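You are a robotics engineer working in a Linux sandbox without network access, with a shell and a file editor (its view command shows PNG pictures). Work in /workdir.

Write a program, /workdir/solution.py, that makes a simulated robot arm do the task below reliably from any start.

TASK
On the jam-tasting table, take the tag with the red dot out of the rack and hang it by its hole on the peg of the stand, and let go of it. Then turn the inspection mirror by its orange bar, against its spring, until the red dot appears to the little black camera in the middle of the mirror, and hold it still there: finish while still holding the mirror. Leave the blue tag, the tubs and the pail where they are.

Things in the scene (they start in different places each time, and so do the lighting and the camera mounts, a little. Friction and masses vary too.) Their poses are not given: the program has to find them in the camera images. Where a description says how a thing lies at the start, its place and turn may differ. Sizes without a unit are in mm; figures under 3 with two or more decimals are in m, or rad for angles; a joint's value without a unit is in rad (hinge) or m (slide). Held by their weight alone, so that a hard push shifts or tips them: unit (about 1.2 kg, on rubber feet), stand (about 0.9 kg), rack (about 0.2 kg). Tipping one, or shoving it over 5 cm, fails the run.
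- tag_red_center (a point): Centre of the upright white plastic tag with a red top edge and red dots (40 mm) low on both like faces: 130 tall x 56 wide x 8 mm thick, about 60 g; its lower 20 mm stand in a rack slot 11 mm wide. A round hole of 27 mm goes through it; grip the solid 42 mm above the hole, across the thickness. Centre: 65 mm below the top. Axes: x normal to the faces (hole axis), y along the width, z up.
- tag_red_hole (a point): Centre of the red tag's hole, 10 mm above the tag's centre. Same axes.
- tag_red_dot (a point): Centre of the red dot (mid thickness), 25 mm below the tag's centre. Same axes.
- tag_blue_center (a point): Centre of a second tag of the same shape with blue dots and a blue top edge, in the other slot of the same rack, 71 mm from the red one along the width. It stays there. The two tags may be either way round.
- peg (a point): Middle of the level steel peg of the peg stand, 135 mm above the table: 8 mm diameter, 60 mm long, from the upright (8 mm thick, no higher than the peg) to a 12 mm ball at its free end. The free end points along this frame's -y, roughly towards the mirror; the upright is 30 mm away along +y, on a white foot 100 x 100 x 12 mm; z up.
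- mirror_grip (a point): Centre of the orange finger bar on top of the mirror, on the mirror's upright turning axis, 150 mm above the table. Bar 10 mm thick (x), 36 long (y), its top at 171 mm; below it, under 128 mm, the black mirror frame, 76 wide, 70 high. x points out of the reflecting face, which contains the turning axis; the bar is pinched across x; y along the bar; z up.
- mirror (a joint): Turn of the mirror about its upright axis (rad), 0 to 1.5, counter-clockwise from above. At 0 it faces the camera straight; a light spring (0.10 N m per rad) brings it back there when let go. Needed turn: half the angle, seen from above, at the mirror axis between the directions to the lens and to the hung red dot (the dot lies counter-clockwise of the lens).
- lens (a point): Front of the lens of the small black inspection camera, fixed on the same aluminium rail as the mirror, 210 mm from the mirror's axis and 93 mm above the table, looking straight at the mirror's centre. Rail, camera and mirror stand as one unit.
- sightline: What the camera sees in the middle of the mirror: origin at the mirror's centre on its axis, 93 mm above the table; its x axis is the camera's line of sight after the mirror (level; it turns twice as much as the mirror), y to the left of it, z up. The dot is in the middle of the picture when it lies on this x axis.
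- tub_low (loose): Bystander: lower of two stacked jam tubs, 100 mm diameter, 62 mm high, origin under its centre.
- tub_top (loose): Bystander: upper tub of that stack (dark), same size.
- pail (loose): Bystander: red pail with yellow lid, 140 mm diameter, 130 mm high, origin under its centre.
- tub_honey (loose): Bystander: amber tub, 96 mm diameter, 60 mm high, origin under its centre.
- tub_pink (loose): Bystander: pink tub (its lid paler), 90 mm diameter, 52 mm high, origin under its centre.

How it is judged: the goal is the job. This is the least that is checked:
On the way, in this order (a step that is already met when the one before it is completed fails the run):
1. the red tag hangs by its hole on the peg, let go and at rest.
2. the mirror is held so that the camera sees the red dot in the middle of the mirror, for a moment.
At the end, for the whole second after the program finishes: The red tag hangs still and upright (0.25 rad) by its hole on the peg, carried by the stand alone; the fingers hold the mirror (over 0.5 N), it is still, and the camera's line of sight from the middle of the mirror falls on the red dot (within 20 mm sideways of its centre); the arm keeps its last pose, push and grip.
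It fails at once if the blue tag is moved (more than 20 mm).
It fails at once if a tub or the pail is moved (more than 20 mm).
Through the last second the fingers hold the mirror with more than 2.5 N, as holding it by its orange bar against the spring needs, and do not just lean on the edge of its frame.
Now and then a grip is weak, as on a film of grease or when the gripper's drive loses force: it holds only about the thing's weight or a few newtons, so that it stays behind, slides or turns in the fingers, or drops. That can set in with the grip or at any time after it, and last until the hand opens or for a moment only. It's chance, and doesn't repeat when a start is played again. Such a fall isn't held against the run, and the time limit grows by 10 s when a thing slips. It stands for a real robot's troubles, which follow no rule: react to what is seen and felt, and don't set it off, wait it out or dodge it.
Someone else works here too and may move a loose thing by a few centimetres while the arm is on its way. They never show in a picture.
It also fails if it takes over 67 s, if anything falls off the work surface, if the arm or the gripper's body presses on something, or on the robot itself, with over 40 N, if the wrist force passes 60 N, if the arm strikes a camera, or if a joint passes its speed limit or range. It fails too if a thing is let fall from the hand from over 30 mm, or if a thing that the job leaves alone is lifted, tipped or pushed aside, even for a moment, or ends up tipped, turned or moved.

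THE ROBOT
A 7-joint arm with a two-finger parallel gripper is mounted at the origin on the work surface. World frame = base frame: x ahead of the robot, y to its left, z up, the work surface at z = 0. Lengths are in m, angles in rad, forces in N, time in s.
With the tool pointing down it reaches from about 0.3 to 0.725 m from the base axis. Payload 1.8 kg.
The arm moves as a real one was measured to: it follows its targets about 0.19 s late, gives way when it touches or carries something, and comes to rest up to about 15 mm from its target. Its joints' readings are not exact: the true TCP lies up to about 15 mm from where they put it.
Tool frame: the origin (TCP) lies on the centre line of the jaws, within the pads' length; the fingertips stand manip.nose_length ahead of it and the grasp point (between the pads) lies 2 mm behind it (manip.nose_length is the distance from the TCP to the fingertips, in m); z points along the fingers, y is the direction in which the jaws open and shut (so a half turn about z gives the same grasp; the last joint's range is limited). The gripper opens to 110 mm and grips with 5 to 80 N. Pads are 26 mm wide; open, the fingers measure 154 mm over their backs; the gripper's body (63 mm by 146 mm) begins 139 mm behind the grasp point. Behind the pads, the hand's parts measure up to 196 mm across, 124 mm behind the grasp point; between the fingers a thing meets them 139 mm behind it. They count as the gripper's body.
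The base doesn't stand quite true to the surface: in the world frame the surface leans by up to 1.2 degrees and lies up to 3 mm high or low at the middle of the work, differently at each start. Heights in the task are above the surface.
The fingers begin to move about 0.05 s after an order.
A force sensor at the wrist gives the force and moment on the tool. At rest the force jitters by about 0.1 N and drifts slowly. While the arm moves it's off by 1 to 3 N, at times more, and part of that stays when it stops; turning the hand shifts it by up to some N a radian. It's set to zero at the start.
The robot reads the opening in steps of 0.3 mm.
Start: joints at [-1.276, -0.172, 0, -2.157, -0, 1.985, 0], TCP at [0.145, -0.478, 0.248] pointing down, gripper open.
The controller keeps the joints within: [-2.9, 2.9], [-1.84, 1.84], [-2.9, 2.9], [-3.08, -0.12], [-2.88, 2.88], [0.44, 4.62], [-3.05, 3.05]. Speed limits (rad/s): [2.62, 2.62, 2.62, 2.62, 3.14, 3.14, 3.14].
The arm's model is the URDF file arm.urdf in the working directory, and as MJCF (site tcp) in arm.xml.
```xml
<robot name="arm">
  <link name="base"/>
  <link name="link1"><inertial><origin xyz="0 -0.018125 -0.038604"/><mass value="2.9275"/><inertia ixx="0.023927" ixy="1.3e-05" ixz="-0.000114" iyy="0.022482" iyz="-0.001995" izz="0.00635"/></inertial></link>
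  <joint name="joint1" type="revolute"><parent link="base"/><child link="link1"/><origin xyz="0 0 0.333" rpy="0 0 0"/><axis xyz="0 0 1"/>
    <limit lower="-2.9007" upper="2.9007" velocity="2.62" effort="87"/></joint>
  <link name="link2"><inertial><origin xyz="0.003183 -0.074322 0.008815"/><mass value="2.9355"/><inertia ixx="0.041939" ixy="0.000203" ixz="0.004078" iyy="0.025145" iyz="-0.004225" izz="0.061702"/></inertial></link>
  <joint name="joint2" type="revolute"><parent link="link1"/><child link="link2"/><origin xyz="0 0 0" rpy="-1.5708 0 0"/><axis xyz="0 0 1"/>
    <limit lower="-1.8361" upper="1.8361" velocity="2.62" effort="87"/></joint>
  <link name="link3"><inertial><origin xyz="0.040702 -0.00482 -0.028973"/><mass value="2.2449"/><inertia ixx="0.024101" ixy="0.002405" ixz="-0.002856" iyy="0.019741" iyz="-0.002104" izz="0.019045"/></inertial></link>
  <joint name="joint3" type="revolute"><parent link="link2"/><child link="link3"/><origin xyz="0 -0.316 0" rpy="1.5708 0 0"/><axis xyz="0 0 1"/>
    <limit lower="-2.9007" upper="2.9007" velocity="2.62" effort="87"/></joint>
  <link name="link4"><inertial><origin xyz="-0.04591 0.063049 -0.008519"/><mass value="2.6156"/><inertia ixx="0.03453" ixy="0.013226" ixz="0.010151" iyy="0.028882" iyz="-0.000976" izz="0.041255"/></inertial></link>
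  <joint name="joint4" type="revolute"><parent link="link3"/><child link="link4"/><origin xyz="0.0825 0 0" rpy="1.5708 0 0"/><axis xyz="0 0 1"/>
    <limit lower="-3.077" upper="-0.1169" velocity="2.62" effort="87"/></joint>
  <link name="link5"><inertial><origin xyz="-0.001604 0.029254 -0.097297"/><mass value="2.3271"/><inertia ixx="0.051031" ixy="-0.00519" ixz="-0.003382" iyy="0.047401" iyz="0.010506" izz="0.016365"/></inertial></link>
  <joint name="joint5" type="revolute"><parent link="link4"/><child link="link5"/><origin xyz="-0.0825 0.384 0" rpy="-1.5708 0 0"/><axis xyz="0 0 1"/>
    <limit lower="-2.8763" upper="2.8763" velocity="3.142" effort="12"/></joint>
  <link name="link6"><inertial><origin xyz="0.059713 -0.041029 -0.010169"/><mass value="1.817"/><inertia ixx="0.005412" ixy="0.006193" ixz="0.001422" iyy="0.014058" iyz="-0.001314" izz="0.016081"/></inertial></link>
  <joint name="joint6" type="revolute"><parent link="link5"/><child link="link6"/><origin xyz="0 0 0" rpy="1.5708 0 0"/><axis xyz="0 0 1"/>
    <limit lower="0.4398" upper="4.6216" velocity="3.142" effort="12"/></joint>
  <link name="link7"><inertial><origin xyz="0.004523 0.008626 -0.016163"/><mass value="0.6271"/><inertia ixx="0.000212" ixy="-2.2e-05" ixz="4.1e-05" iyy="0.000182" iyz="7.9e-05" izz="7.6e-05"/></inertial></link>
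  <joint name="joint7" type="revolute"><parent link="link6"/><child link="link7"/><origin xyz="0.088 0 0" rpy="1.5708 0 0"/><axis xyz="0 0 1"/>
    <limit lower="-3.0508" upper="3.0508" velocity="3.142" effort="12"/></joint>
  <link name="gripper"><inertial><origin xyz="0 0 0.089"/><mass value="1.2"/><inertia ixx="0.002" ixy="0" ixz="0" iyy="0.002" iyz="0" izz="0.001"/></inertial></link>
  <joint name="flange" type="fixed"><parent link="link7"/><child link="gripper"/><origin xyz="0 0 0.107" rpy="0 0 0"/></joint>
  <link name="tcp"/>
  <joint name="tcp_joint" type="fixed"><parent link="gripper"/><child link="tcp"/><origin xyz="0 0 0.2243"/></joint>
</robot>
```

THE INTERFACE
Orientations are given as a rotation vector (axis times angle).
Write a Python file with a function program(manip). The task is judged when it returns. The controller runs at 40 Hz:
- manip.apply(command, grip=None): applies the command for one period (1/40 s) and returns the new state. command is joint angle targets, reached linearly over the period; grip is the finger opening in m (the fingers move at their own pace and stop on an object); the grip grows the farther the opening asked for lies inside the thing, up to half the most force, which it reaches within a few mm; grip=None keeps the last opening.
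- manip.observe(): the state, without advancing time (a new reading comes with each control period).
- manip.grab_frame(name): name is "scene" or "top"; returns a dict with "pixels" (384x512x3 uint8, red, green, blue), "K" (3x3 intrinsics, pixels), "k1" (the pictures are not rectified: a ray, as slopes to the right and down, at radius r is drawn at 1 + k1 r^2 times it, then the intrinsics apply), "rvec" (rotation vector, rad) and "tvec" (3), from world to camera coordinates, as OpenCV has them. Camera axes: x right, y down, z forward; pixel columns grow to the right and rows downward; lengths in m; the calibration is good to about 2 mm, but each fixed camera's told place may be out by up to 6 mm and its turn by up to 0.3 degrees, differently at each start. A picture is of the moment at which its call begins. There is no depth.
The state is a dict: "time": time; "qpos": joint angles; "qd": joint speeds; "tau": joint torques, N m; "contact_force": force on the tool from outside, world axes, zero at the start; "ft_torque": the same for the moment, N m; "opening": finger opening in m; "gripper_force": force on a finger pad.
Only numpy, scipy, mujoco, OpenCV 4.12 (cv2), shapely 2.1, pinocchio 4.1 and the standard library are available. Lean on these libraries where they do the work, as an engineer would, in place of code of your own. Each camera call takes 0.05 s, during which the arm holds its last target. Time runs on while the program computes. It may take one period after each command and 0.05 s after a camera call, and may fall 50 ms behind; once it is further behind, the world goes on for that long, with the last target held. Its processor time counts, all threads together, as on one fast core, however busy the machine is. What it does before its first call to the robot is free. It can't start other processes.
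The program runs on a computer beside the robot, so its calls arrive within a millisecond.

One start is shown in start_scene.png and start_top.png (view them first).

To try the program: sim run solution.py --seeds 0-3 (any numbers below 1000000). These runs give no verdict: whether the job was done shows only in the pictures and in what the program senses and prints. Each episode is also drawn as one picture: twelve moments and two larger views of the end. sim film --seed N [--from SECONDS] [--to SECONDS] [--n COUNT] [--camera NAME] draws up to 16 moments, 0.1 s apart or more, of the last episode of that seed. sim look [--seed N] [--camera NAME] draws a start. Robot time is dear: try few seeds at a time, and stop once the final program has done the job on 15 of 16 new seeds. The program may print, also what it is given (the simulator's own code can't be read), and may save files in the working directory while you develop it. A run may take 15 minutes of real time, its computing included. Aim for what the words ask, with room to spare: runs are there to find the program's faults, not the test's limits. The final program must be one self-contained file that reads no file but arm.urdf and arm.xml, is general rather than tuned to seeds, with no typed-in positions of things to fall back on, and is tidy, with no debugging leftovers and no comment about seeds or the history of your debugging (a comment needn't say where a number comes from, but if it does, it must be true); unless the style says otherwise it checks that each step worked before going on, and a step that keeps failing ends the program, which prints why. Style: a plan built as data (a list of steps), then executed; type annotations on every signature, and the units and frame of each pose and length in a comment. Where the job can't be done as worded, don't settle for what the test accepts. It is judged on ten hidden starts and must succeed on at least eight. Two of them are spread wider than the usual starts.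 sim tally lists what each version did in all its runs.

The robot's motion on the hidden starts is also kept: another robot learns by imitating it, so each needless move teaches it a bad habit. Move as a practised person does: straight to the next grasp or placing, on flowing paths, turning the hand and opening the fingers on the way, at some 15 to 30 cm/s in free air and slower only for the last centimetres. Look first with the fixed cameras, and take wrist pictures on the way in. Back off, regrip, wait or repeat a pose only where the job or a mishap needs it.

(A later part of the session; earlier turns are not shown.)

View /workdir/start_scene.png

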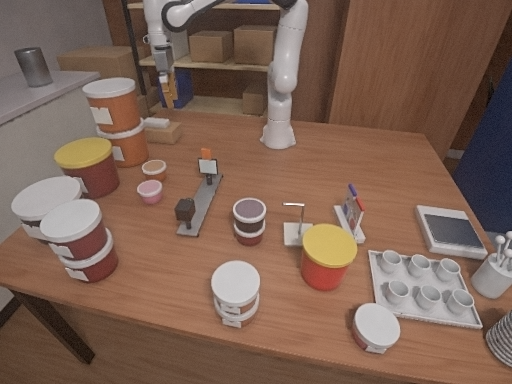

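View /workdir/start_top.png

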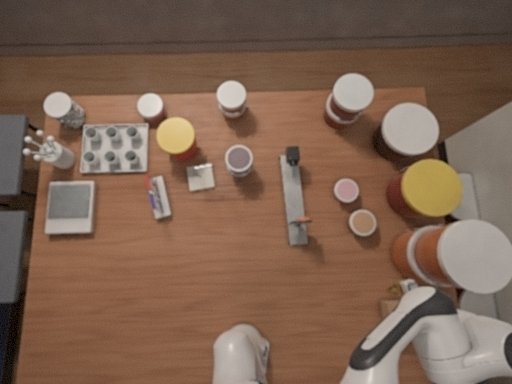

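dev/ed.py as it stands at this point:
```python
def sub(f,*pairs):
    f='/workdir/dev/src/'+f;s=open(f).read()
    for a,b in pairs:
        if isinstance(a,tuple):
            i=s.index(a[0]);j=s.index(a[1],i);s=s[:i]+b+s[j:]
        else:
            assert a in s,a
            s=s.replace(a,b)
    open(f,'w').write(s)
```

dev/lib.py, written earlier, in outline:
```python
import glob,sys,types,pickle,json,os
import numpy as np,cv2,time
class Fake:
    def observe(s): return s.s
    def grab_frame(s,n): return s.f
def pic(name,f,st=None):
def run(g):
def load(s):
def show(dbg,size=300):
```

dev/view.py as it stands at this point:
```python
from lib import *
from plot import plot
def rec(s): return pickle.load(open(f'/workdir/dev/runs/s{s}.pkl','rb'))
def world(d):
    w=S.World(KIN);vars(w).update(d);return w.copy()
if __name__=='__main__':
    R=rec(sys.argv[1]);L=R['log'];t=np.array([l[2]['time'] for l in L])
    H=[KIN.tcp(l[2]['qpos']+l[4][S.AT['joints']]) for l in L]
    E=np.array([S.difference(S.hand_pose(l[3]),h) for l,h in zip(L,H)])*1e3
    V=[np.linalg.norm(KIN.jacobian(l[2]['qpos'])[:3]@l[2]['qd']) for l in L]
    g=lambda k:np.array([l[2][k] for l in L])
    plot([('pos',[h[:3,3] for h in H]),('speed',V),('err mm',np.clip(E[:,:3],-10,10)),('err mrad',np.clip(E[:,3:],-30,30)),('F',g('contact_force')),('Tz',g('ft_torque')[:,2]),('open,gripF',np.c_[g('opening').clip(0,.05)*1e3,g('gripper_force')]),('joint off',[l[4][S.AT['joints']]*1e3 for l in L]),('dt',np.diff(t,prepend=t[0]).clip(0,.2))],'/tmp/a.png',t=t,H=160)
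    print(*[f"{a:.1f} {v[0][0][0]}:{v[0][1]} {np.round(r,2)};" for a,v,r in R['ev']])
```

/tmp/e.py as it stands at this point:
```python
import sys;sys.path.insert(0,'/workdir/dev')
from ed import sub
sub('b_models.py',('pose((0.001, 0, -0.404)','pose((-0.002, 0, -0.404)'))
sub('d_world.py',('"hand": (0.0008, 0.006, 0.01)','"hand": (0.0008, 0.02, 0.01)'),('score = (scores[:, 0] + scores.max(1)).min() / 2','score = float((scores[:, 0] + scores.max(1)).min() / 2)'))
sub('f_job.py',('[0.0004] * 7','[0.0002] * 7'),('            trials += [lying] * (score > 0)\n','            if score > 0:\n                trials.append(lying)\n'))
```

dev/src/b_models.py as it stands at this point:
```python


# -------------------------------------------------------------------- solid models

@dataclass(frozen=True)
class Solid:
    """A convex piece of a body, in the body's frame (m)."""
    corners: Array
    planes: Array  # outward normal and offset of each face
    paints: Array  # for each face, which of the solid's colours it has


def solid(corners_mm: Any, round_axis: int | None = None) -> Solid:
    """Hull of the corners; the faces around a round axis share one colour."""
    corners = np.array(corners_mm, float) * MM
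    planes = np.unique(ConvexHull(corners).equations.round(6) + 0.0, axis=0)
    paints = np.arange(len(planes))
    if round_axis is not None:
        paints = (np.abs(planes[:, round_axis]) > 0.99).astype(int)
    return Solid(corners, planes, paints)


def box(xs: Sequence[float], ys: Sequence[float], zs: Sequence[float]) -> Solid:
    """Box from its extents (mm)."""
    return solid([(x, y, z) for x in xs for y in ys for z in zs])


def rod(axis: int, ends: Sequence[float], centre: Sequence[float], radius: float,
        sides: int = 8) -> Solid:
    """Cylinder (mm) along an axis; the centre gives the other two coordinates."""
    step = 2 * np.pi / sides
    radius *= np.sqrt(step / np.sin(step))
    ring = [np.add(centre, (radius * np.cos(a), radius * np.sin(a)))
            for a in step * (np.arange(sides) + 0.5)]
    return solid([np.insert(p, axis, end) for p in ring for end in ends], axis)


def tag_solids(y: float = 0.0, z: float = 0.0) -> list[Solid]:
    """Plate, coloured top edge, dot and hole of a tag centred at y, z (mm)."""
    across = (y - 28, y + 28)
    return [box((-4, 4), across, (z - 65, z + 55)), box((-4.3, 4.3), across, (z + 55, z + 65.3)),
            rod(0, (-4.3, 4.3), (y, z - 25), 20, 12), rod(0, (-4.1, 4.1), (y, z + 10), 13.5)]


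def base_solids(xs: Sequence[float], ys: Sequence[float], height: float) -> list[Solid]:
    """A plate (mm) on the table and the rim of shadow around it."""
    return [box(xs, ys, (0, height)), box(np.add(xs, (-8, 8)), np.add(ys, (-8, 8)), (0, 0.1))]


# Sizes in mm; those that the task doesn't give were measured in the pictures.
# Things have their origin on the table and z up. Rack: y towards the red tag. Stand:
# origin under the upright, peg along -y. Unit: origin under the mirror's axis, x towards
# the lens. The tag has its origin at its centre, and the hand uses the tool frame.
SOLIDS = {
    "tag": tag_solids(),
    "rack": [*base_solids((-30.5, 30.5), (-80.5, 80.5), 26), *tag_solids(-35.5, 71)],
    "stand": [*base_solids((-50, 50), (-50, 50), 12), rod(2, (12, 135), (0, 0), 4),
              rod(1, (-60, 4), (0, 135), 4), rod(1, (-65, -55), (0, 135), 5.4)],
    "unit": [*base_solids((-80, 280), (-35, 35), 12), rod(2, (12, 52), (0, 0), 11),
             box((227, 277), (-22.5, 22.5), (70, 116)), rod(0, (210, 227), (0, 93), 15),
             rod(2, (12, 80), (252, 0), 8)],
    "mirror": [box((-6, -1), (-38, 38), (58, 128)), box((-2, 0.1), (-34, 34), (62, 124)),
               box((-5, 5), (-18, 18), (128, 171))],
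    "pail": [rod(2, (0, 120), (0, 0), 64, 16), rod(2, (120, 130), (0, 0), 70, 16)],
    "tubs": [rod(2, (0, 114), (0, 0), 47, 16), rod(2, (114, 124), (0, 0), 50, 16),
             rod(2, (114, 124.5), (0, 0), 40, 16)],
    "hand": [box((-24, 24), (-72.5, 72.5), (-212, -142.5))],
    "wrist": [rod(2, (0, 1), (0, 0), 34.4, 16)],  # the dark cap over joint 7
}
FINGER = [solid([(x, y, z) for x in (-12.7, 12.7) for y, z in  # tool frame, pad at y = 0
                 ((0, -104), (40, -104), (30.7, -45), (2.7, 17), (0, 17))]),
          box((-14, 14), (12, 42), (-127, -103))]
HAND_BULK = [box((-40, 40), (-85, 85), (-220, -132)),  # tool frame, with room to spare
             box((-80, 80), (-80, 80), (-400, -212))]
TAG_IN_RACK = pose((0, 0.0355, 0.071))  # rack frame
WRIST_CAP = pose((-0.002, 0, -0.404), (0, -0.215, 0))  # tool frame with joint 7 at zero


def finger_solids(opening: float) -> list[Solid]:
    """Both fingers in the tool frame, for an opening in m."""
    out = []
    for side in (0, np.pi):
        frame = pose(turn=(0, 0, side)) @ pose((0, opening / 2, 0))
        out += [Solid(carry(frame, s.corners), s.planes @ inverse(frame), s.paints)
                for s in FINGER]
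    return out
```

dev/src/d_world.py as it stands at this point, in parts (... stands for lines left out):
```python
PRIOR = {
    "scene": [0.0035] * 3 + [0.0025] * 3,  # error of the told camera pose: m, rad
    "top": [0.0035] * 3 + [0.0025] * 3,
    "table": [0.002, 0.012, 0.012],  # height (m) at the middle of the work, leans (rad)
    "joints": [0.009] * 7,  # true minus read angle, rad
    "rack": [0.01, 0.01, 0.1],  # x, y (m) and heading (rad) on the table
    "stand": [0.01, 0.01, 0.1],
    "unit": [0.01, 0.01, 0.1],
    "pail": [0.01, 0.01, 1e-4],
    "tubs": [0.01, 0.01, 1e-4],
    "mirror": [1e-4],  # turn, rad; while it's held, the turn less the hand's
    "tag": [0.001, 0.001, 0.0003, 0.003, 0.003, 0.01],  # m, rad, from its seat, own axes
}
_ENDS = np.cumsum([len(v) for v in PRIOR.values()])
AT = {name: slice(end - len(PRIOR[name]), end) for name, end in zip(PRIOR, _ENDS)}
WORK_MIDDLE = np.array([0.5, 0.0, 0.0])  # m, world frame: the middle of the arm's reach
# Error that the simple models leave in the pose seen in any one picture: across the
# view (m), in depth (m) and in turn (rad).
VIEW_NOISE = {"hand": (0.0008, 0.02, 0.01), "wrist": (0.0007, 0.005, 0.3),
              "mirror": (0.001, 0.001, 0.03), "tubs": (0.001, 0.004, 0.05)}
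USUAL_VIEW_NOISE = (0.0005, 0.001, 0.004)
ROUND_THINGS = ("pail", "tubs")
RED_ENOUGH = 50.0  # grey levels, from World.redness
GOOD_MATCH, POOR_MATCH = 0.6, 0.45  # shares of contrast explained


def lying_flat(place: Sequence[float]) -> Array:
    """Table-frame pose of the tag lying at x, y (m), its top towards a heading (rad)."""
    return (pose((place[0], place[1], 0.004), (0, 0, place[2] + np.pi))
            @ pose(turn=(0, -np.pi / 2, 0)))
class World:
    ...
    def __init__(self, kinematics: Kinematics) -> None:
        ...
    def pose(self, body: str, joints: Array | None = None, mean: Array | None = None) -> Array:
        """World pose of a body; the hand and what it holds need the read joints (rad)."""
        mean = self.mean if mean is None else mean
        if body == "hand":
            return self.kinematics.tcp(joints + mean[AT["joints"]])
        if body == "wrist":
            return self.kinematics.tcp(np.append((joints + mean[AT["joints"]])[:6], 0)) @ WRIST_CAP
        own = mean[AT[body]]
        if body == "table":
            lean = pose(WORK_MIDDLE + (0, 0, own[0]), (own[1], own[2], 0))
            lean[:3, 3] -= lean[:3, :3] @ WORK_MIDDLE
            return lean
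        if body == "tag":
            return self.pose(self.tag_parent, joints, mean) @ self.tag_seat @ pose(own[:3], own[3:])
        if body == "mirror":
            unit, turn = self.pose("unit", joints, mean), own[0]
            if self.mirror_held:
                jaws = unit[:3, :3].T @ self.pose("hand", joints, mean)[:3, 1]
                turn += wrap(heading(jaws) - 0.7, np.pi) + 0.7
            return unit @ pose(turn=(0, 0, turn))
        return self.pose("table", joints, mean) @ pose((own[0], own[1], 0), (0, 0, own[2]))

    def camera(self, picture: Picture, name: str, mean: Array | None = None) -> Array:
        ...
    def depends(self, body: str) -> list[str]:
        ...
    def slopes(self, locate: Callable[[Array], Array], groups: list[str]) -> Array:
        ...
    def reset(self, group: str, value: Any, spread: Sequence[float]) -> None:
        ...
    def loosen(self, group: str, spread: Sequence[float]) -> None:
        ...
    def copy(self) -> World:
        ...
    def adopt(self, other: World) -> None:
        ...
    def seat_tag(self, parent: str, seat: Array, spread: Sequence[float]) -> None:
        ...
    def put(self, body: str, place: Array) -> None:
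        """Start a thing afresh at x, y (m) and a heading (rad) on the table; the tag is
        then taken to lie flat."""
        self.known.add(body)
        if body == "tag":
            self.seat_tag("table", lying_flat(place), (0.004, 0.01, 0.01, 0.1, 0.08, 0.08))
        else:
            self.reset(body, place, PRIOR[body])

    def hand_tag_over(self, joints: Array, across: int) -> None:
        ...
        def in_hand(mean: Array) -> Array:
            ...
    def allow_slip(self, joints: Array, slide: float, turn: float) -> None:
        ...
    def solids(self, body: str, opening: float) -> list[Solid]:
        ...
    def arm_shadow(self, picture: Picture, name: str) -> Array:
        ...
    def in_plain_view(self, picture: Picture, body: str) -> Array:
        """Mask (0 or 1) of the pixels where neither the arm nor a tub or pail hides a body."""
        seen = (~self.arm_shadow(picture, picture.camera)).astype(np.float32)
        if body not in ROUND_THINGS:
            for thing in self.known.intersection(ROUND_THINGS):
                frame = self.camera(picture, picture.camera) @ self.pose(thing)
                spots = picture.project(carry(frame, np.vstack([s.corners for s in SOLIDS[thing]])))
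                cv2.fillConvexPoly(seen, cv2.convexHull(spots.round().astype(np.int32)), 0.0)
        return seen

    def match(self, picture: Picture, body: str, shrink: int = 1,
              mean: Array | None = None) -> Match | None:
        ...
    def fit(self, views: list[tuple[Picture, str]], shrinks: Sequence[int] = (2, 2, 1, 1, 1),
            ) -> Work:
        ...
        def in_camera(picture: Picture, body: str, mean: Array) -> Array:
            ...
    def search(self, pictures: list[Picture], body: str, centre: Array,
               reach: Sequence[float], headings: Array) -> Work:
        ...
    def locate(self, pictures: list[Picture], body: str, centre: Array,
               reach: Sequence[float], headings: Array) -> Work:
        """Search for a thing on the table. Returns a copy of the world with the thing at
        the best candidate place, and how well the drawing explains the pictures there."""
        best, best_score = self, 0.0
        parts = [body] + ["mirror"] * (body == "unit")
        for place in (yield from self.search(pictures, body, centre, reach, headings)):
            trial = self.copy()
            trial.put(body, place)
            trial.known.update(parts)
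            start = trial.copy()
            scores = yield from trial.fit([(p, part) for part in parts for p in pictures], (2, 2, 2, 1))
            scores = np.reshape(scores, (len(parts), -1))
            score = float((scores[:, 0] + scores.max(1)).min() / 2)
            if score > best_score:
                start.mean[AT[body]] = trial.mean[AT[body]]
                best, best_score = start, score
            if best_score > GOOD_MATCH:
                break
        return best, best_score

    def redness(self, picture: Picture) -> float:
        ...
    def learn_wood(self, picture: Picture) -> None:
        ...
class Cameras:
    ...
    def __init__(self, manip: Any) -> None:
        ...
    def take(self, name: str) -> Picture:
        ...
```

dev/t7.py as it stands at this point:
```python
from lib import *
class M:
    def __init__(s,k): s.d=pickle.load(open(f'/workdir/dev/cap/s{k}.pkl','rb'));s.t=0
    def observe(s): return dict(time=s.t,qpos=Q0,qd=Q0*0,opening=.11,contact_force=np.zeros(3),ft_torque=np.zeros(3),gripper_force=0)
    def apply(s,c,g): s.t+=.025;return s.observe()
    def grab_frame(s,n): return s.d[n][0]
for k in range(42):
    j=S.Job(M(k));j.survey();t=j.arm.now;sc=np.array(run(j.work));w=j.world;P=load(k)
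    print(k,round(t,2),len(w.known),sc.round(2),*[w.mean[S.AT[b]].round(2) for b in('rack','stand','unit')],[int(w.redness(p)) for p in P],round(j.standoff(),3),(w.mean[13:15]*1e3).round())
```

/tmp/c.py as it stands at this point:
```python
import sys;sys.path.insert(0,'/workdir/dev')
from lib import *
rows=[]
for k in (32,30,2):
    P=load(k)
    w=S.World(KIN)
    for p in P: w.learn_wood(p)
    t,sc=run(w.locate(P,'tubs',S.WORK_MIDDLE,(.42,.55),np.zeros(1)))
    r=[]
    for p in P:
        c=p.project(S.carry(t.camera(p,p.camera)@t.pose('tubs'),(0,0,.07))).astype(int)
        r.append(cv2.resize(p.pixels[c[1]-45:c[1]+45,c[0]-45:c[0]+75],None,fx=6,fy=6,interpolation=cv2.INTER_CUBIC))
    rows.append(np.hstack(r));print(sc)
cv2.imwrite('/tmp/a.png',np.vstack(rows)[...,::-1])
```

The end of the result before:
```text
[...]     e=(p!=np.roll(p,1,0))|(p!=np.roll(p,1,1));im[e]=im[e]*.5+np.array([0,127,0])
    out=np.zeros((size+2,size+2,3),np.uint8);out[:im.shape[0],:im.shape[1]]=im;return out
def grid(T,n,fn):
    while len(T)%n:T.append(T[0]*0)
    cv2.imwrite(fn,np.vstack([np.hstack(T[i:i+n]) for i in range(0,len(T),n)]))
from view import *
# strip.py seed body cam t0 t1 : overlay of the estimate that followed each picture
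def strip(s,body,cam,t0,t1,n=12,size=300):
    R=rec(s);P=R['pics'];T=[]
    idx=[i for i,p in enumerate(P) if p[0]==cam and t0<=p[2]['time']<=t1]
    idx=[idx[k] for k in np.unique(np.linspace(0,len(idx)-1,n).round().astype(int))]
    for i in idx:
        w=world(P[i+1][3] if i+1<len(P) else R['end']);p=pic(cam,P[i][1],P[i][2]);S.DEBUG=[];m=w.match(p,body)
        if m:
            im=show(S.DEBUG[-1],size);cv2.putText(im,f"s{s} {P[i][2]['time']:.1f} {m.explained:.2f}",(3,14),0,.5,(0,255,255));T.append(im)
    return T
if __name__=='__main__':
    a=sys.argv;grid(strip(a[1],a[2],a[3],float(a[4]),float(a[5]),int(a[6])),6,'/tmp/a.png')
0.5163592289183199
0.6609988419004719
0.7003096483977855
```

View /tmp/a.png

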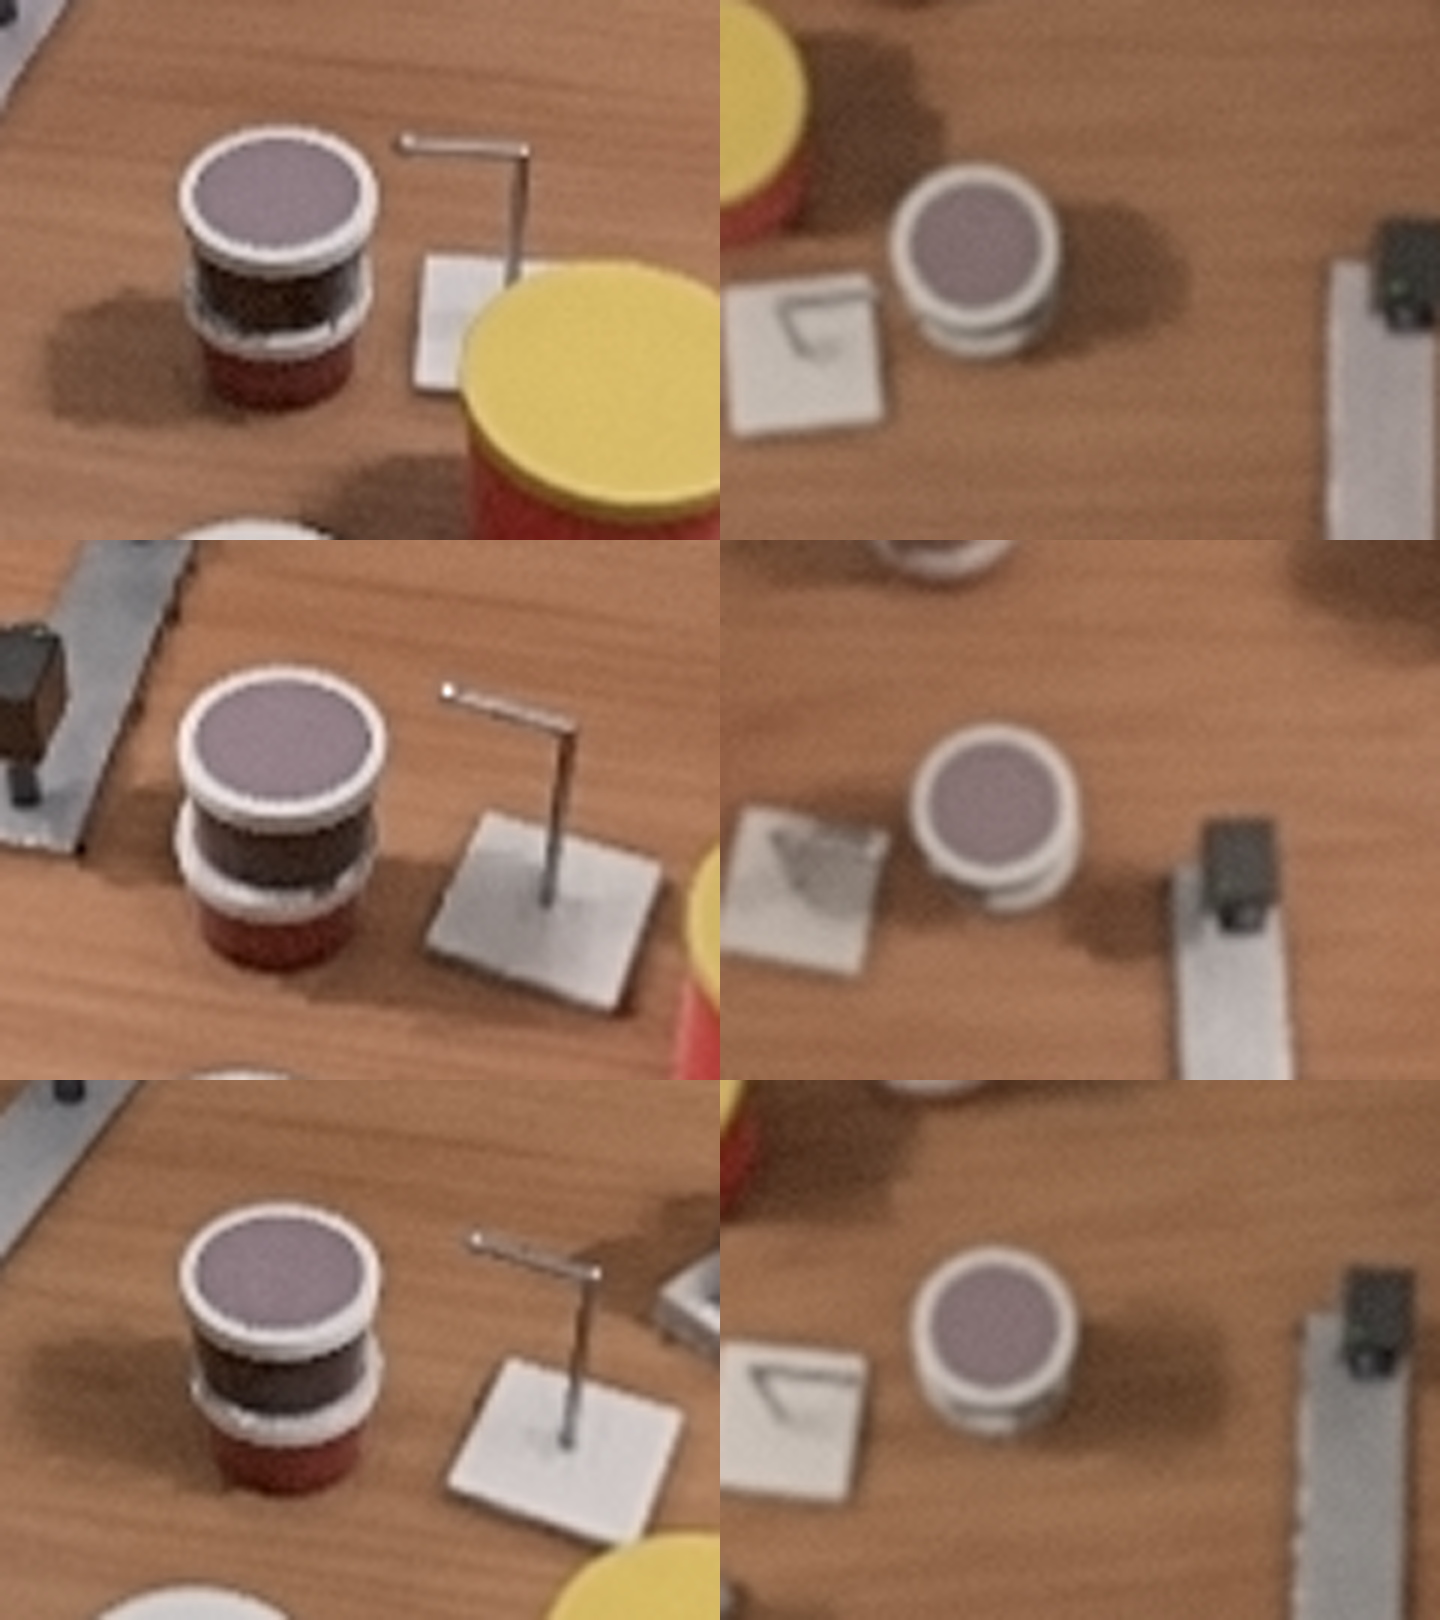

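```bash
cd /workdir/dev; cat > /tmp/e.py <<'E'
import sys;sys.path.insert(0,'/workdir/dev')
from ed import sub
sub('b_models.py',(('    "tubs": [rod','    "hand": [box'),'''    "tubs": [rod(2, (62, 114), (0, 0), 45, 16), rod(2, (114, 124), (0, 0), 50, 16),
             rod(2, (114, 124.5), (0, 0), 40, 16)],  # the upper tub of the stack
    "lower tub": [rod(2, (0, 52), (0, 0), 45, 12), rod(2, (52, 62), (0, 0), 51, 12)],
'''))
sub('d_world.py',('''        own = mean[AT[body]]
        if body == "table":''','''        if body == "lower tub":
            return self.pose("tubs", joints, mean)
        own = mean[AT[body]]
        if body == "table":'''),
('''        self.known.add(body)
        if body == "tag":''','''        self.known.update(PARTS.get(body, ()), [body])
        if body == "tag":'''),
('''            trial.known.update(parts)\n''',''),
('ROUND_THINGS = ("pail", "tubs")\n','ROUND_THINGS = ("pail", "tubs")\nPARTS = {"unit": ("mirror",), "tubs": ("lower tub",)}  # what comes with a thing\n'),
('self.known.intersection(ROUND_THINGS):\n                frame','self.known.intersection((*ROUND_THINGS, "lower tub")):\n                frame'))
E
python /tmp/e.py
cat > /tmp/c.py <<'E'
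import sys;sys.path.insert(0,'/workdir/dev')
from lib import *
class M:
    def __init__(s,k): s.d=pickle.load(open(f'/workdir/dev/cap/s{k}.pkl','rb'));s.t=0
    def observe(s): return dict(time=s.t,qpos=Q0,qd=Q0*0,opening=.11,contact_force=np.zeros(3),ft_torque=np.zeros(3),gripper_force=0)
    def apply(s,c,g): s.t+=.025;return s.observe()
    def grab_frame(s,n): return s.d[n][0]
W=[]
for k in range(0,42,3):
    j=S.Job(M(k));j.survey();run(j.work);W.append((j.world,load(k)))
def ev(d):
    S.SOLIDS['tubs']=[S.rod(2,(62,d['lo']),(0,0),d['rb'],16),S.rod(2,(d['lo'],d['top']),(0,0),d['rl'],16),S.rod(2,(d['lo'],d['top']+.5),(0,0),d['rd'],16)]
    o=[]
    for w,P in W:
        t=w.copy();o.append(run(t.fit([(p,'tubs') for p in P],(1,1,1))))
    return np.array(o)
d=dict(lo=114,rb=45,top=124,rl=50,rd=40)
for it in range(2):
  for k in d:
    r=[(ev({**d,k:d[k]+e}).mean(),d[k]+e) for e in(-3,-2,-1,0,1,2,3)];print(k,[(round(a,3),b) for a,b in r]);d[k]=max(r)[1]
print(d,ev(d).T)
S.DEBUG=[]
for w,P in W[:6]:
    t=w.copy();run(t.fit([(p,'tubs') for p in P],(1,1,1)))
T=[show(x,300) for i,x in enumerate(S.DEBUG) if i%6>3];grid(T,4,'/tmp/a.png')
E
OMP_NUM_THREADS=1 python /tmp/c.py
```

View /tmp/a.png

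```text
lo [(np.float64(0.787), 111), (np.float64(0.783), 112), (np.float64(0.777), 113), (np.float64(0.778), 114), (np.float64(0.779), 115), (np.float64(0.783), 116), (np.float64(0.785), 117)]
rb [(np.float64(0.836), 42), (np.float64(0.825), 43), (np.float64(0.811), 44), (np.float64(0.787), 45), (np.float64(0.772), 46), (np.float64(0.766), 47), (np.float64(0.765), 48)]
top [(np.float64(0.758), 121), (np.float64(0.798), 122), (np.float64(0.823), 123), (np.float64(0.836), 124), (np.float64(0.84), 125), (np.float64(0.83), 126), (np.float64(0.818), 127)]
rl [(np.float64(0.795), 47), (np.float64(0.814), 48), (np.float64(0.832), 49), (np.float64(0.84), 50), (np.float64(0.818), 51), (np.float64(0.785), 52), (np.float64(0.739), 53)]
rd [(np.float64(0.766), 37), (np.float64(0.788), 38), (np.float64(0.814), 39), (np.float64(0.84), 40), (np.float64(0.855), 41), (np.float64(0.864), 42), (np.float64(0.869), 43)]
lo [(np.float64(0.851), 108), (np.float64(0.858), 109), (np.float64(0.868), 110), (np.float64(0.869), 111), (np.float64(0.865), 112), (np.float64(0.863), 113), (np.float64(0.862), 114)]
rb [(np.float64(0.833), 39), (np.float64(0.85), 40), (np.float64(0.863), 41), (np.float64(0.869), 42), (np.float64(0.847), 43), (np.float64(0.828), 44), (np.float64(0.794), 45)]
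top [(np.float64(0.864), 122), (np.float64(0.871), 123), (np.float64(0.87), 124), (np.float64(0.869), 125), (np.float64(0.849), 126), (np.float64(0.826), 127), (np.float64(0.804), 128)]
rl [(np.float64(0.779), 47), (np.float64(0.828), 48), (np.float64(0.859), 49), (np.float64(0.871), 50), (np.float64(0.849), 51), (np.float64(0.805), 52), (np.float64(0.776), 53)]
rd [(np.float64(0.823), 40), (np.float64(0.848), 41), (np.float64(0.867), 42), (np.float64(0.871), 43), (np.float64(0.858), 44), (np.float64(0.835), 45), (np.float64(0.804), 46)]
{'lo': 111, 'rb': 42, 'top': 123, 'rl': 50, 'rd': 43} [[0.833 0.876 0.743 0.85  0.802 0.9   0.862 0.884 0.865 0.841 0.84  0.874 0.885 0.898]
 [0.9   0.873 0.881 0.919 0.9   0.927 0.889 0.844 0.882 0.887 0.906 0.858 0.888 0.882]]
```

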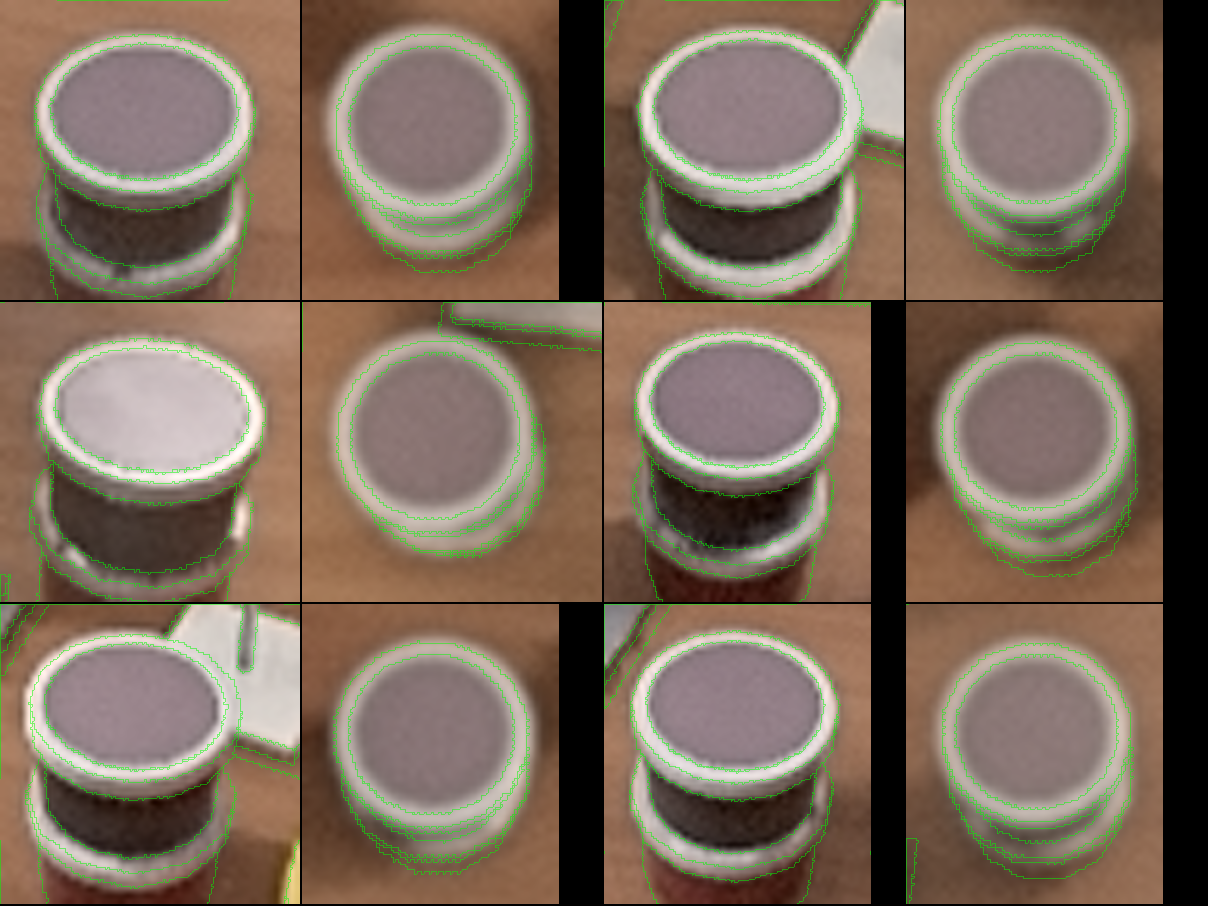

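```bash
cd /workdir/dev; cat > /tmp/e.py <<'E'
import sys;sys.path.insert(0,'/workdir/dev')
from ed import sub
sub('b_models.py',(('    "tubs": [rod','    "hand": [box'),'''    "tubs": [rod(2, (62, 112), (0, 0), 42, 16), rod(2, (112, 124), (0, 0), 50, 16),
             rod(2, (112, 124.2), (0, 0), 43, 16)],  # the upper tub of the stack
    "lower tub": [rod(2, (0, 50), (0, 0), 42, 12), rod(2, (50, 62), (0, 0), 50, 12)],
'''))
sub('d_world.py',('"tubs": (0.001, 0.004, 0.05)','"tubs": (0.0007, 0.002, 0.05)'))
E
python /tmp/e.py
cat > /tmp/c.py <<'E'
import sys;sys.path.insert(0,'/workdir/dev')
from view import *
for s in (0,1,2,3,4,8,9,30):
    R=rec(s)
    if not 'known' in R['pics'][3][3]: continue
    for b in ('rack','stand','unit'):
        o=[]
        for n,f,st,wd in R['pics'][2:]:
            if n!='scene': continue
            w=world(wd)
            try: m=w.match(pic(n,f,st),b)
            except Exception as e: continue
            o.append(f"{st['time']:.0f}:{int(m.explained*100) if m else -1}")
        print(s,b,*o)
E
OMP_NUM_THREADS=1 python /tmp/c.py
```

```text
0 rack 1:73 1:73 2:72 2:73 2:73 2:73 2:73 3:74 3:74 3:73 4:72 4:73 4:75 4:74 4:74 5:73 5:72 5:71 5:71 5:73 6:74 7:74 7:73 7:73 8:73 8:74 8:73 8:73 8:73 9:73 11:75 11:74 12:75 12:75 12:74 12:74 12:75 12:76 13:76 13:75 13:75 13:76 13:76 13:76 14:76 14:76 14:76 14:76 14:76 14:75 15:76 15:76 15:76 15:75 15:76 15:76 15:75 16:76 16:76 16:76 16:76 16:76 16:76
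0 stand 1:77 1:77 2:77 2:77 2:77 2:77 2:78 3:78 3:78 3:78 4:78 4:77 4:79 4:79 4:77 5:78 5:78 5:79 5:79 5:79 6:78 7:79 7:78 7:82 8:80 8:81 8:80 8:80 8:77 9:78 11:76 11:79 12:78 12:80 12:79 12:80 12:80 12:79 13:79 13:79 13:78 13:78 13:78 13:78 14:78 14:78 14:78 14:78 14:78 14:78 15:78 15:78 15:78 15:78 15:78 15:78 15:78 16:78 16:78 16:78 16:78 16:78 16:78
0 unit 1:62 1:62 2:62 2:62 2:62 2:63 2:62 3:63 3:64 3:64 4:65 4:65 4:63 4:63 4:64 5:64 5:64 5:64 5:64 5:64 6:64 7:63 7:63 7:63 8:63 8:64 8:63 8:63 8:64 9:64 11:63 11:64 12:63 12:64 12:64 12:63 12:63 12:62 13:62 13:62 13:62 13:62 13:62 13:62 14:62 14:62 14:62 14:62 14:62 14:62 15:61 15:61 15:62 15:61 15:61 15:62 15:62 16:62 16:62 16:62 16:62 16:62 16:62
1 rack 1:76 2:76 2:76 3:76 3:77 4:77 4:77 4:77 4:76 5:76 5:76 6:75 6:75 7:76 7:75 7:75 8:75 8:74 8:75 8:75 9:75 9:74 9:74 10:74 10:74 11:75 11:75 12:77 12:76 13:76 13:76 13:76 13:76 14:76 14:76 15:76 15:75 15:75 16:75
1 stand 1:69 2:69 2:68 3:69 3:69 4:69 4:71 4:69 4:73 5:71 5:70 6:70 6:73 7:70 7:71 7:69 8:69 8:69 8:69 8:69 9:70 9:73 9:73 10:73 10:79 11:72 11:72 12:72 12:72 13:71 13:71 13:72 13:72 14:72 14:72 15:72 15:72 15:71 16:72
1 unit 1:70 2:72 2:71 3:72 3:73 4:72 4:73 4:73 4:73 5:73 5:73 6:73 6:73 7:73 7:73 7:73 8:73 8:73 8:73 8:73 9:73 9:73 9:73 10:73 10:73 11:73 11:72 12:73 12:72 13:71 13:71 13:71 13:71 14:71 14:71 15:70 15:70 15:70 16:70
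2 rack 1:75 1:75 2:75 2:75 3:74 3:75 4:75 4:75 4:73 4:72 5:75 5:50 6:62 7:62 7:55 8:56 8:56 8:56 9:61 9:67 9:62 11:55 11:62 12:62 12:57 13:56 13:59 13:62 14:56 14:56 14:61 14:60 15:56 15:61 16:56
2 stand 1:71 1:72 2:71 2:72 3:71 3:70 4:71 4:70 4:71 4:73 5:41 5:40 6:74 7:74 7:75 8:75 8:75 8:76 9:78 9:80 9:77 11:75 11:75 12:75 12:75 13:75 13:75 13:75 14:74 14:74 14:74 14:73 15:73 15:74 16:74
2 unit 1:78 1:77 2:77 2:77 3:76 3:75 4:75 4:74 4:74 4:74 5:78 5:75 6:75 7:75 7:76 8:76 8:75 8:75 9:75 9:77 9:75 11:75 11:76 12:75 12:74 13:77 13:77 13:77 14:77 14:77 14:77 14:77 15:77 15:74 16:74
3 rack 1:86 1:86 2:86 2:85 3:85 3:85 4:85 4:85 4:85 5:86 5:86 5:87 6:87 7:86 7:86 7:87 8:87 8:87 8:86 9:87 9:86 9:87 10:87 10:86 11:86 12:86 12:86 13:87 13:86 13:86 14:87 14:86 14:87 14:87 15:87 15:86 16:87
3 stand 1:71 1:71 2:72 2:72 3:26 3:27 4:26 4:27 4:27 5:26 5:26 5:26 6:73 7:71 7:74 7:73 8:74 8:75 8:74 9:74 9:73 9:75 10:74 10:73 11:71 12:74 12:75 13:75 13:75 13:76 14:75 14:76 14:76 14:76 15:75 15:76 16:75
3 unit 1:74 1:73 2:72 2:73 3:73 3:73 4:73 4:73 4:73 5:73 5:73 5:73 6:74 7:73 7:73 7:73 8:72 8:73 8:73 9:72 9:73 9:73 10:73 10:73 11:73 12:73 12:74 13:73 13:72 13:71 14:72 14:72 14:72 14:72 15:72 15:68 16:69
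4 rack 1:79 1:78 2:78 2:77 3:77 3:78 4:78 4:79 4:79 4:79 5:78 5:78 6:79 6:72 7:70 7:70 7:70 8:69 8:69 8:69 8:69 9:70 9:70 9:70 10:69 10:71 11:70 11:70 12:69 12:70 13:72 13:70 13:70 13:70 14:70 14:70 14:71 14:70 16:71
4 stand 1:70 1:67 2:66 2:67 3:65 3:64 4:65 4:65 4:64 4:64 5:65 5:65 6:65 6:64 7:65 7:64 7:68 8:66 8:68 8:68 8:67 9:67 9:68 9:72 10:70 10:70 11:72 11:71 12:71 12:70 13:70 13:70 13:71 13:69 14:69 14:70 14:69 14:70 16:70
4 unit 1:76 1:73 2:72 2:77 3:73 3:74 4:73 4:74 4:74 4:74 5:74 5:73 6:74 6:73 7:73 7:73 7:74 8:74 8:74 8:73 8:73 9:73 9:73 9:74 10:74 10:74 11:74 11:74 12:74 12:73 13:74 13:73 13:73 13:73 14:73 14:73 14:73 14:73 16:71
8 rack 1:74 2:73 2:74 2:74 3:73 4:73 4:73 4:72 4:72 4:72 5:75 5:72 6:69 6:70 7:70 7:74 7:73 8:73 8:74 8:74 8:74 9:72 10:72 10:71 11:71 11:72 11:72 12:73 12:73 13:75 14:72 15:74 16:75 16:72 17:73 17:73 17:72 17:72 18:74 18:72 20:73 21:72 21:72 21:73 22:73 22:73 22:73 22:73 23:75 24:75
8 stand 1:68 2:66 2:67 2:68 3:69 4:68 4:69 4:69 4:69 4:68 5:71 5:69 6:69 6:69 7:69 7:68 7:69 8:69 8:69 8:69 8:69 9:70 10:69 10:69 11:69 11:70 11:69 12:67 12:39 13:67 14:62 15:65 16:66 16:62 17:62 17:62 17:62 17:62 18:62 18:65 20:62 21:62 21:63 21:66 22:67 22:66 22:66 22:66 23:70 24:70
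8 unit 1:79 2:78 2:76 2:77 3:77 4:77 4:77 4:77 4:77 4:77 5:79 5:77 6:77 6:77 7:77 7:77 7:77 8:77 8:77 8:77 8:77 9:77 10:77 10:77 11:77 11:77 11:77 12:77 12:77 13:79 14:77 15:80 16:79 16:77 17:77 17:77 17:77 17:77 18:79 18:77 20:77 21:77 21:77 21:77 22:77 22:77 22:77 22:77 23:79 24:79
9 rack 1:79 2:79 2:80 3:79 3:80 4:79 4:79 4:80 4:77 5:75 5:81 6:57 6:57 7:68 7:58 8:68 8:68 9:58 9:58 10:69 10:58 11:59 12:58 12:58 13:58 13:67 13:59 14:65 14:60 14:63 15:68 15:64 17:59 17:59 18:63 18:65 19:66 19:59 19:63 19:64 20:59 22:68
9 stand 1:75 2:74 2:74 3:75 3:75 4:75 4:75 4:76 4:76 5:76 5:76 6:76 6:75 7:75 7:75 8:75 8:75 9:75 9:73 10:74 10:75 11:74 12:75 12:75 13:75 13:74 13:74 14:76 14:76 14:77 15:77 15:31 17:34 17:65 18:64 18:64 19:63 19:64 19:63 19:63 20:64 22:68
9 unit 1:70 2:70 2:70 3:71 3:71 4:71 4:72 4:72 4:72 5:72 5:73 6:72 6:72 7:72 7:71 8:71 8:71 9:71 9:70 10:71 10:71 11:71 12:70 12:71 13:71 13:71 13:71 14:71 14:71 14:70 15:70 15:71 17:70 17:70 18:70 18:69 19:69 19:70 19:70 19:69 20:69 22:72
30 rack 1:74 2:74 2:74 2:74 3:74 4:74 4:73 4:73 5:73 5:73 5:73 5:72 6:73 7:73 7:70 8:73 8:74 8:73 9:73 9:73 9:73 10:74 11:73 11:73 13:73 14:73 14:73 14:72 15:73 15:73 15:73 16:73 16:73 17:79 17:79 18:79 18:79
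30 stand 1:71 2:69 2:71 2:71 3:70 4:70 4:71 4:70 5:70 5:70 5:70 5:70 6:70 7:70 7:70 8:70 8:70 8:70 9:73 9:72 9:59 10:74 11:76 11:76 13:74 14:74 14:73 14:73 15:73 15:73 15:73 16:73 16:74 17:75 17:75 18:75 18:75
30 unit 1:74 2:73 2:73 2:73 3:73 4:73 4:73 4:74 5:74 5:74 5:73 5:74 6:74 7:74 7:74 8:74 8:74 8:74 9:74 9:73 9:74 10:73 11:74 11:74 13:73 14:73 14:74 14:74 15:74 15:74 15:73 16:74 16:74 17:76 17:76 18:76 18:76
```

```bash
cd /workdir/dev; cat > /tmp/c.py <<'E'
import sys;sys.path.insert(0,'/workdir/dev')
from view import *
for s in (0,1,2,3,4,8,9,30,5,6,7):
    R=rec(s);P=[p for p in R['pics'] if p[0]=='scene'];L=R['log']
    tg=next(l[2]['time'] for l in L if l[2]['gripper_force']>20)
    w0=world([p for p in P if p[2]['time']<tg-.2][-1][3])
    print(s,'grip',round(tg,2),'rack',w0.mean[S.AT['rack']])
    for n,f,st,wd in P:
        if not (tg-1<st['time']<tg+1.8): continue
        w=world(wd);w.mean[:15]=w0.mean[:15];w.cov[:]=np.eye(len(w.mean))*1e-12;w.reset('rack',w0.mean[S.AT['rack']],(.005,.005,.05))
        sc=run(w.fit([(pic(n,f,st),'rack')],(2,2,1,1,1)))
        d=S.inverse(w0.pose('rack'))@w.pose('rack')
        print('   ',round(st['time']-tg,2),(d[:2,3]*1e3).round(1),round(S.heading(d[:3,0]),3),np.round(sc,2))
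E
OMP_NUM_THREADS=1 python /tmp/c.py; cat /tmp/out.txt
```

```text
0 grip 5.42 rack [ 0.418  0.433 -1.499]
    -0.88 [-0.4 -1.1] 0.008 [0.7]
    -0.72 [-0.4 -1.1] 0.007 [0.69]
    -0.58 [-0.5 -1.3] 0.004 [0.71]
    -0.42 [-0.5 -1.2] 0.004 [0.71]
    -0.27 [-0.5 -1.2] 0.005 [0.72]
    1.03 [-0.4 -1.3] 0.009 [0.74]
    1.3 [-0.4 -1.2] 0.003 [0.75]
    1.58 [-0.5 -1.1] 0.003 [0.75]
1 grip 5.15 rack [0.433 0.369 1.923]
    -0.78 [-0.1  0.4] 0.002 [0.76]
    -0.53 [-0.2  0.4] 0.001 [0.76]
    -0.28 [0.1 0.6] 0.002 [0.76]
    0.35 [-0.2  0.7] 0.003 [0.75]
    0.92 [0.2 1. ] 0.003 [0.76]
    1.47 [0.2 1. ] 0.004 [0.77]
2 grip 4.95 rack [ 0.499  0.269 -2.244]
    -0.75 [-0.3  0.2] 0.005 [0.74]
    -0.5 [-0.3  0.2] 0.004 [0.73]
    -0.25 [-0.3  0.2] 0.006 [0.76]
    0.35 [-3.8  0.4] 0.004 [0.72]
    1.4 [-4.   0.6] 0.016 [0.76]
3 grip 5.08 rack [0.619 0.274 1.475]
    -0.78 [-0.2 -0.1] 0.013 [0.86]
    -0.53 [-0.2  0.3] 0.011 [0.85]
    -0.28 [-0.1 -0.2] 0.01 [0.85]
    0.35 [0.1 0.3] 0.015 [0.84]
    1.15 [0.5 0.6] -0.004 [0.87]
    1.6 [0.5 0.7] -0.002 [0.86]
4 grip 5.28 rack [0.609 0.219 1.687]
    -0.83 [ 0.  -0.5] -0.002 [0.8]
    -0.58 [-0.1 -0.8] -0.002 [0.81]
    -0.33 [ 0.1 -1. ] -0.003 [0.81]
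    0.35 [-0.6 -0.8] 0.004 [0.79]
    0.9 [-0.5  0.2] 0.0 [0.78]
    1.38 [-0.3 -0.1] 0.001 [0.78]
8 grip 5.12 rack [0.464 0.266 1.288]
    -0.88 [-0.1 -0.9] 0.002 [0.73]
    -0.62 [-0.  -0.7] 0.001 [0.73]
    -0.38 [-0.1 -0.4] 0.002 [0.75]
    0.35 [-0.1 -0.5] 0.004 [0.74]
    0.8 [-0.1 -0.4] 0.002 [0.69]
    1.28 [-0.2 -0.5] 0.0 [0.7]
    1.7 [-0.1 -0.5] 0.002 [0.7]
9 grip 5.25 rack [ 0.489  0.267 -2.241]
    -0.9 [-0.6 -0.3] 0.007 [0.78]
    -0.65 [-0.5 -0.4] 0.004 [0.77]
    -0.4 [-0.3 -0.3] -0.001 [0.81]
    0.35 [-4.1 -1. ] 0.002 [0.74]
    0.85 [-4.1 -0.9] 0.005 [0.76]
    1.3 [-3.5 -0.2] 0.023 [0.74]
    1.65 [-4.4 -0.6] -0.001 [0.76]
30 grip 5.7 rack [ 0.443  0.439 -1.032]
    -0.9 [-1.  -0.2] -0.003 [0.73]
    -0.65 [-1.2 -0.3] -0.005 [0.73]
    -0.4 [-1.1 -0.3] -0.003 [0.72]
    0.35 [-1.  -0.1] 0.0 [0.73]
    1.1 [-0.8 -0.1] -0.006 [0.73]
    1.58 [-0.4  0.1] -0.011 [0.74]
5 grip 5.38 rack [ 0.471  0.296 -2.236]
    -0.88 [-0.2 -0.5] 0.008 [0.78]
    -0.62 [-0.2 -0.2] 0.007 [0.79]
    -0.38 [-0.2 -0.2] 0.007 [0.8]
    0.35 [-3.6 -0.4] 0.014 [0.79]
    0.92 [-4.  -0.1] 0.019 [0.77]
    1.4 [-4.1 -1. ] 0.008 [0.79]
6 grip 5.65 rack [ 0.47   0.365 -1.228]
    -0.9 [-0.2 -0.7] -0.002 [0.76]
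    -0.65 [-0.3 -0.7] -0.003 [0.75]
    -0.4 [-0.3 -0.6] -0.002 [0.74]
    0.35 [ 1.3 -1.1] -0.027 [0.74]
    0.97 [ 1.4 -0.7] -0.027 [0.79]
    1.42 [ 1.3 -1. ] -0.027 [0.77]
7 grip 5.45 rack [0.439 0.331 1.527]
    -0.9 [0.6 1.8] 0.0 [0.77]
    -0.65 [0.7 1.8] -0.001 [0.75]
    -0.4 [0.5 1.7] -0.001 [0.76]
    0.35 [0.7 2.2] 0.001 [0.73]
    0.83 [0.9 1.7] -0.004 [0.75]
    1.27 [0.9 1.7] -0.003 [0.76]
    1.72 [0.9 1.7] -0.003 [0.78]
seed 9: ran (23.02 s)
  peaks (forces smoothed over 0.04 s; joint_speed as a share of its limit): {'wrist_N': 5.97, 'joint_speed': 0.57}; upsets: ['stand was moved 22 mm at 14.8 s']
  printed:
    6.7 s, carry the tag to the peg: the tag seems to have slipped in the fingers
    9.9 s, carry the tag to the peg: the tag seems to have slipped in the fingers
    Done at 21.7 s: the tag hangs and the mirror is held on its dot
    KEY 1431326
seed 10: stopped at 9.70 s: the program stopped with an error, or used up its computing time (9.7 s)
  peaks (forces smoothed over 0.04 s; joint_speed as a share of its limit): {'wrist_N': 3.74, 'joint_speed': 0.32}
  printed:
    Traceback (most recent call last):
      File "/workdir/dev/trial.py", line 1770, in program
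        step.action(job)
        ~~~~~~~~~~~^^^^^
      File "/workdir/dev/trial.py", line 1460, in carry_tag
        self.move(lambda: self.level(self.peg_aim(self.standoff()), self.carry_height()),
        ~~~~~~~~~^^^^^^^^^^^^^^^^^^^^^^^^^^^^^^^^^^^^^^^^^^^^^^^^^^^^^^^^^^^^^^^^^^^^^^^^
      File "/workdir/dev/trial.py", line 1057, in move
        guard()
        ~~~~~^^
      File "/workdir/dev/trial.py", line 1587, in tag_is_held
        raise Trouble("the tag isn't between the fingers")
    program.Trouble: the tag isn't between the fingers
    
    During handling of the above exception, another exception occurred:
    
    Traceback (most recent call last):
      File "/workdir/dev/trial.py", line 1819, in program
        _program(spy)
        ~~~~~~~~^^^^^
      File "/workdir/dev/trial.py", line 1784, in program
        index = names.index(step.recovery(job))
                            ~~~~~~~~~~~~~^^^^^
      File "/workdir/dev/trial.py", line 1646, in carry_again
        return "measure a slipped tag" if self.holding_tag() else self.recover_tag()
                                                                  ~~~~~~~~~~~~~~~~^^
      File "/workdir/dev/trial.py", line 1679, in recover_tag
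        parent = self.finish(self.find_tag(fallen=True))
      File "/workdir/dev/trial.py", line 1030, in finish
        next(work)
        ~~~~^^^^^^
      File "/workdir/dev/trial.py", line 1699, in find_tag
        trials += [lying] * (score > 0)
                  ~~~~~~~~^~~~~~~~~~~~~
    TypeError: can't multiply sequence by non-int of type 'numpy.bool'
    7.3 s, carry the tag to the peg: the tag isn't between the fingers
    KEY 1447172
seed 9 drawn, picture: /workdir/pics/film_69_9.png
seed 10 drawn, picture: /workdir/pics/film_69_10.png
2 run
```

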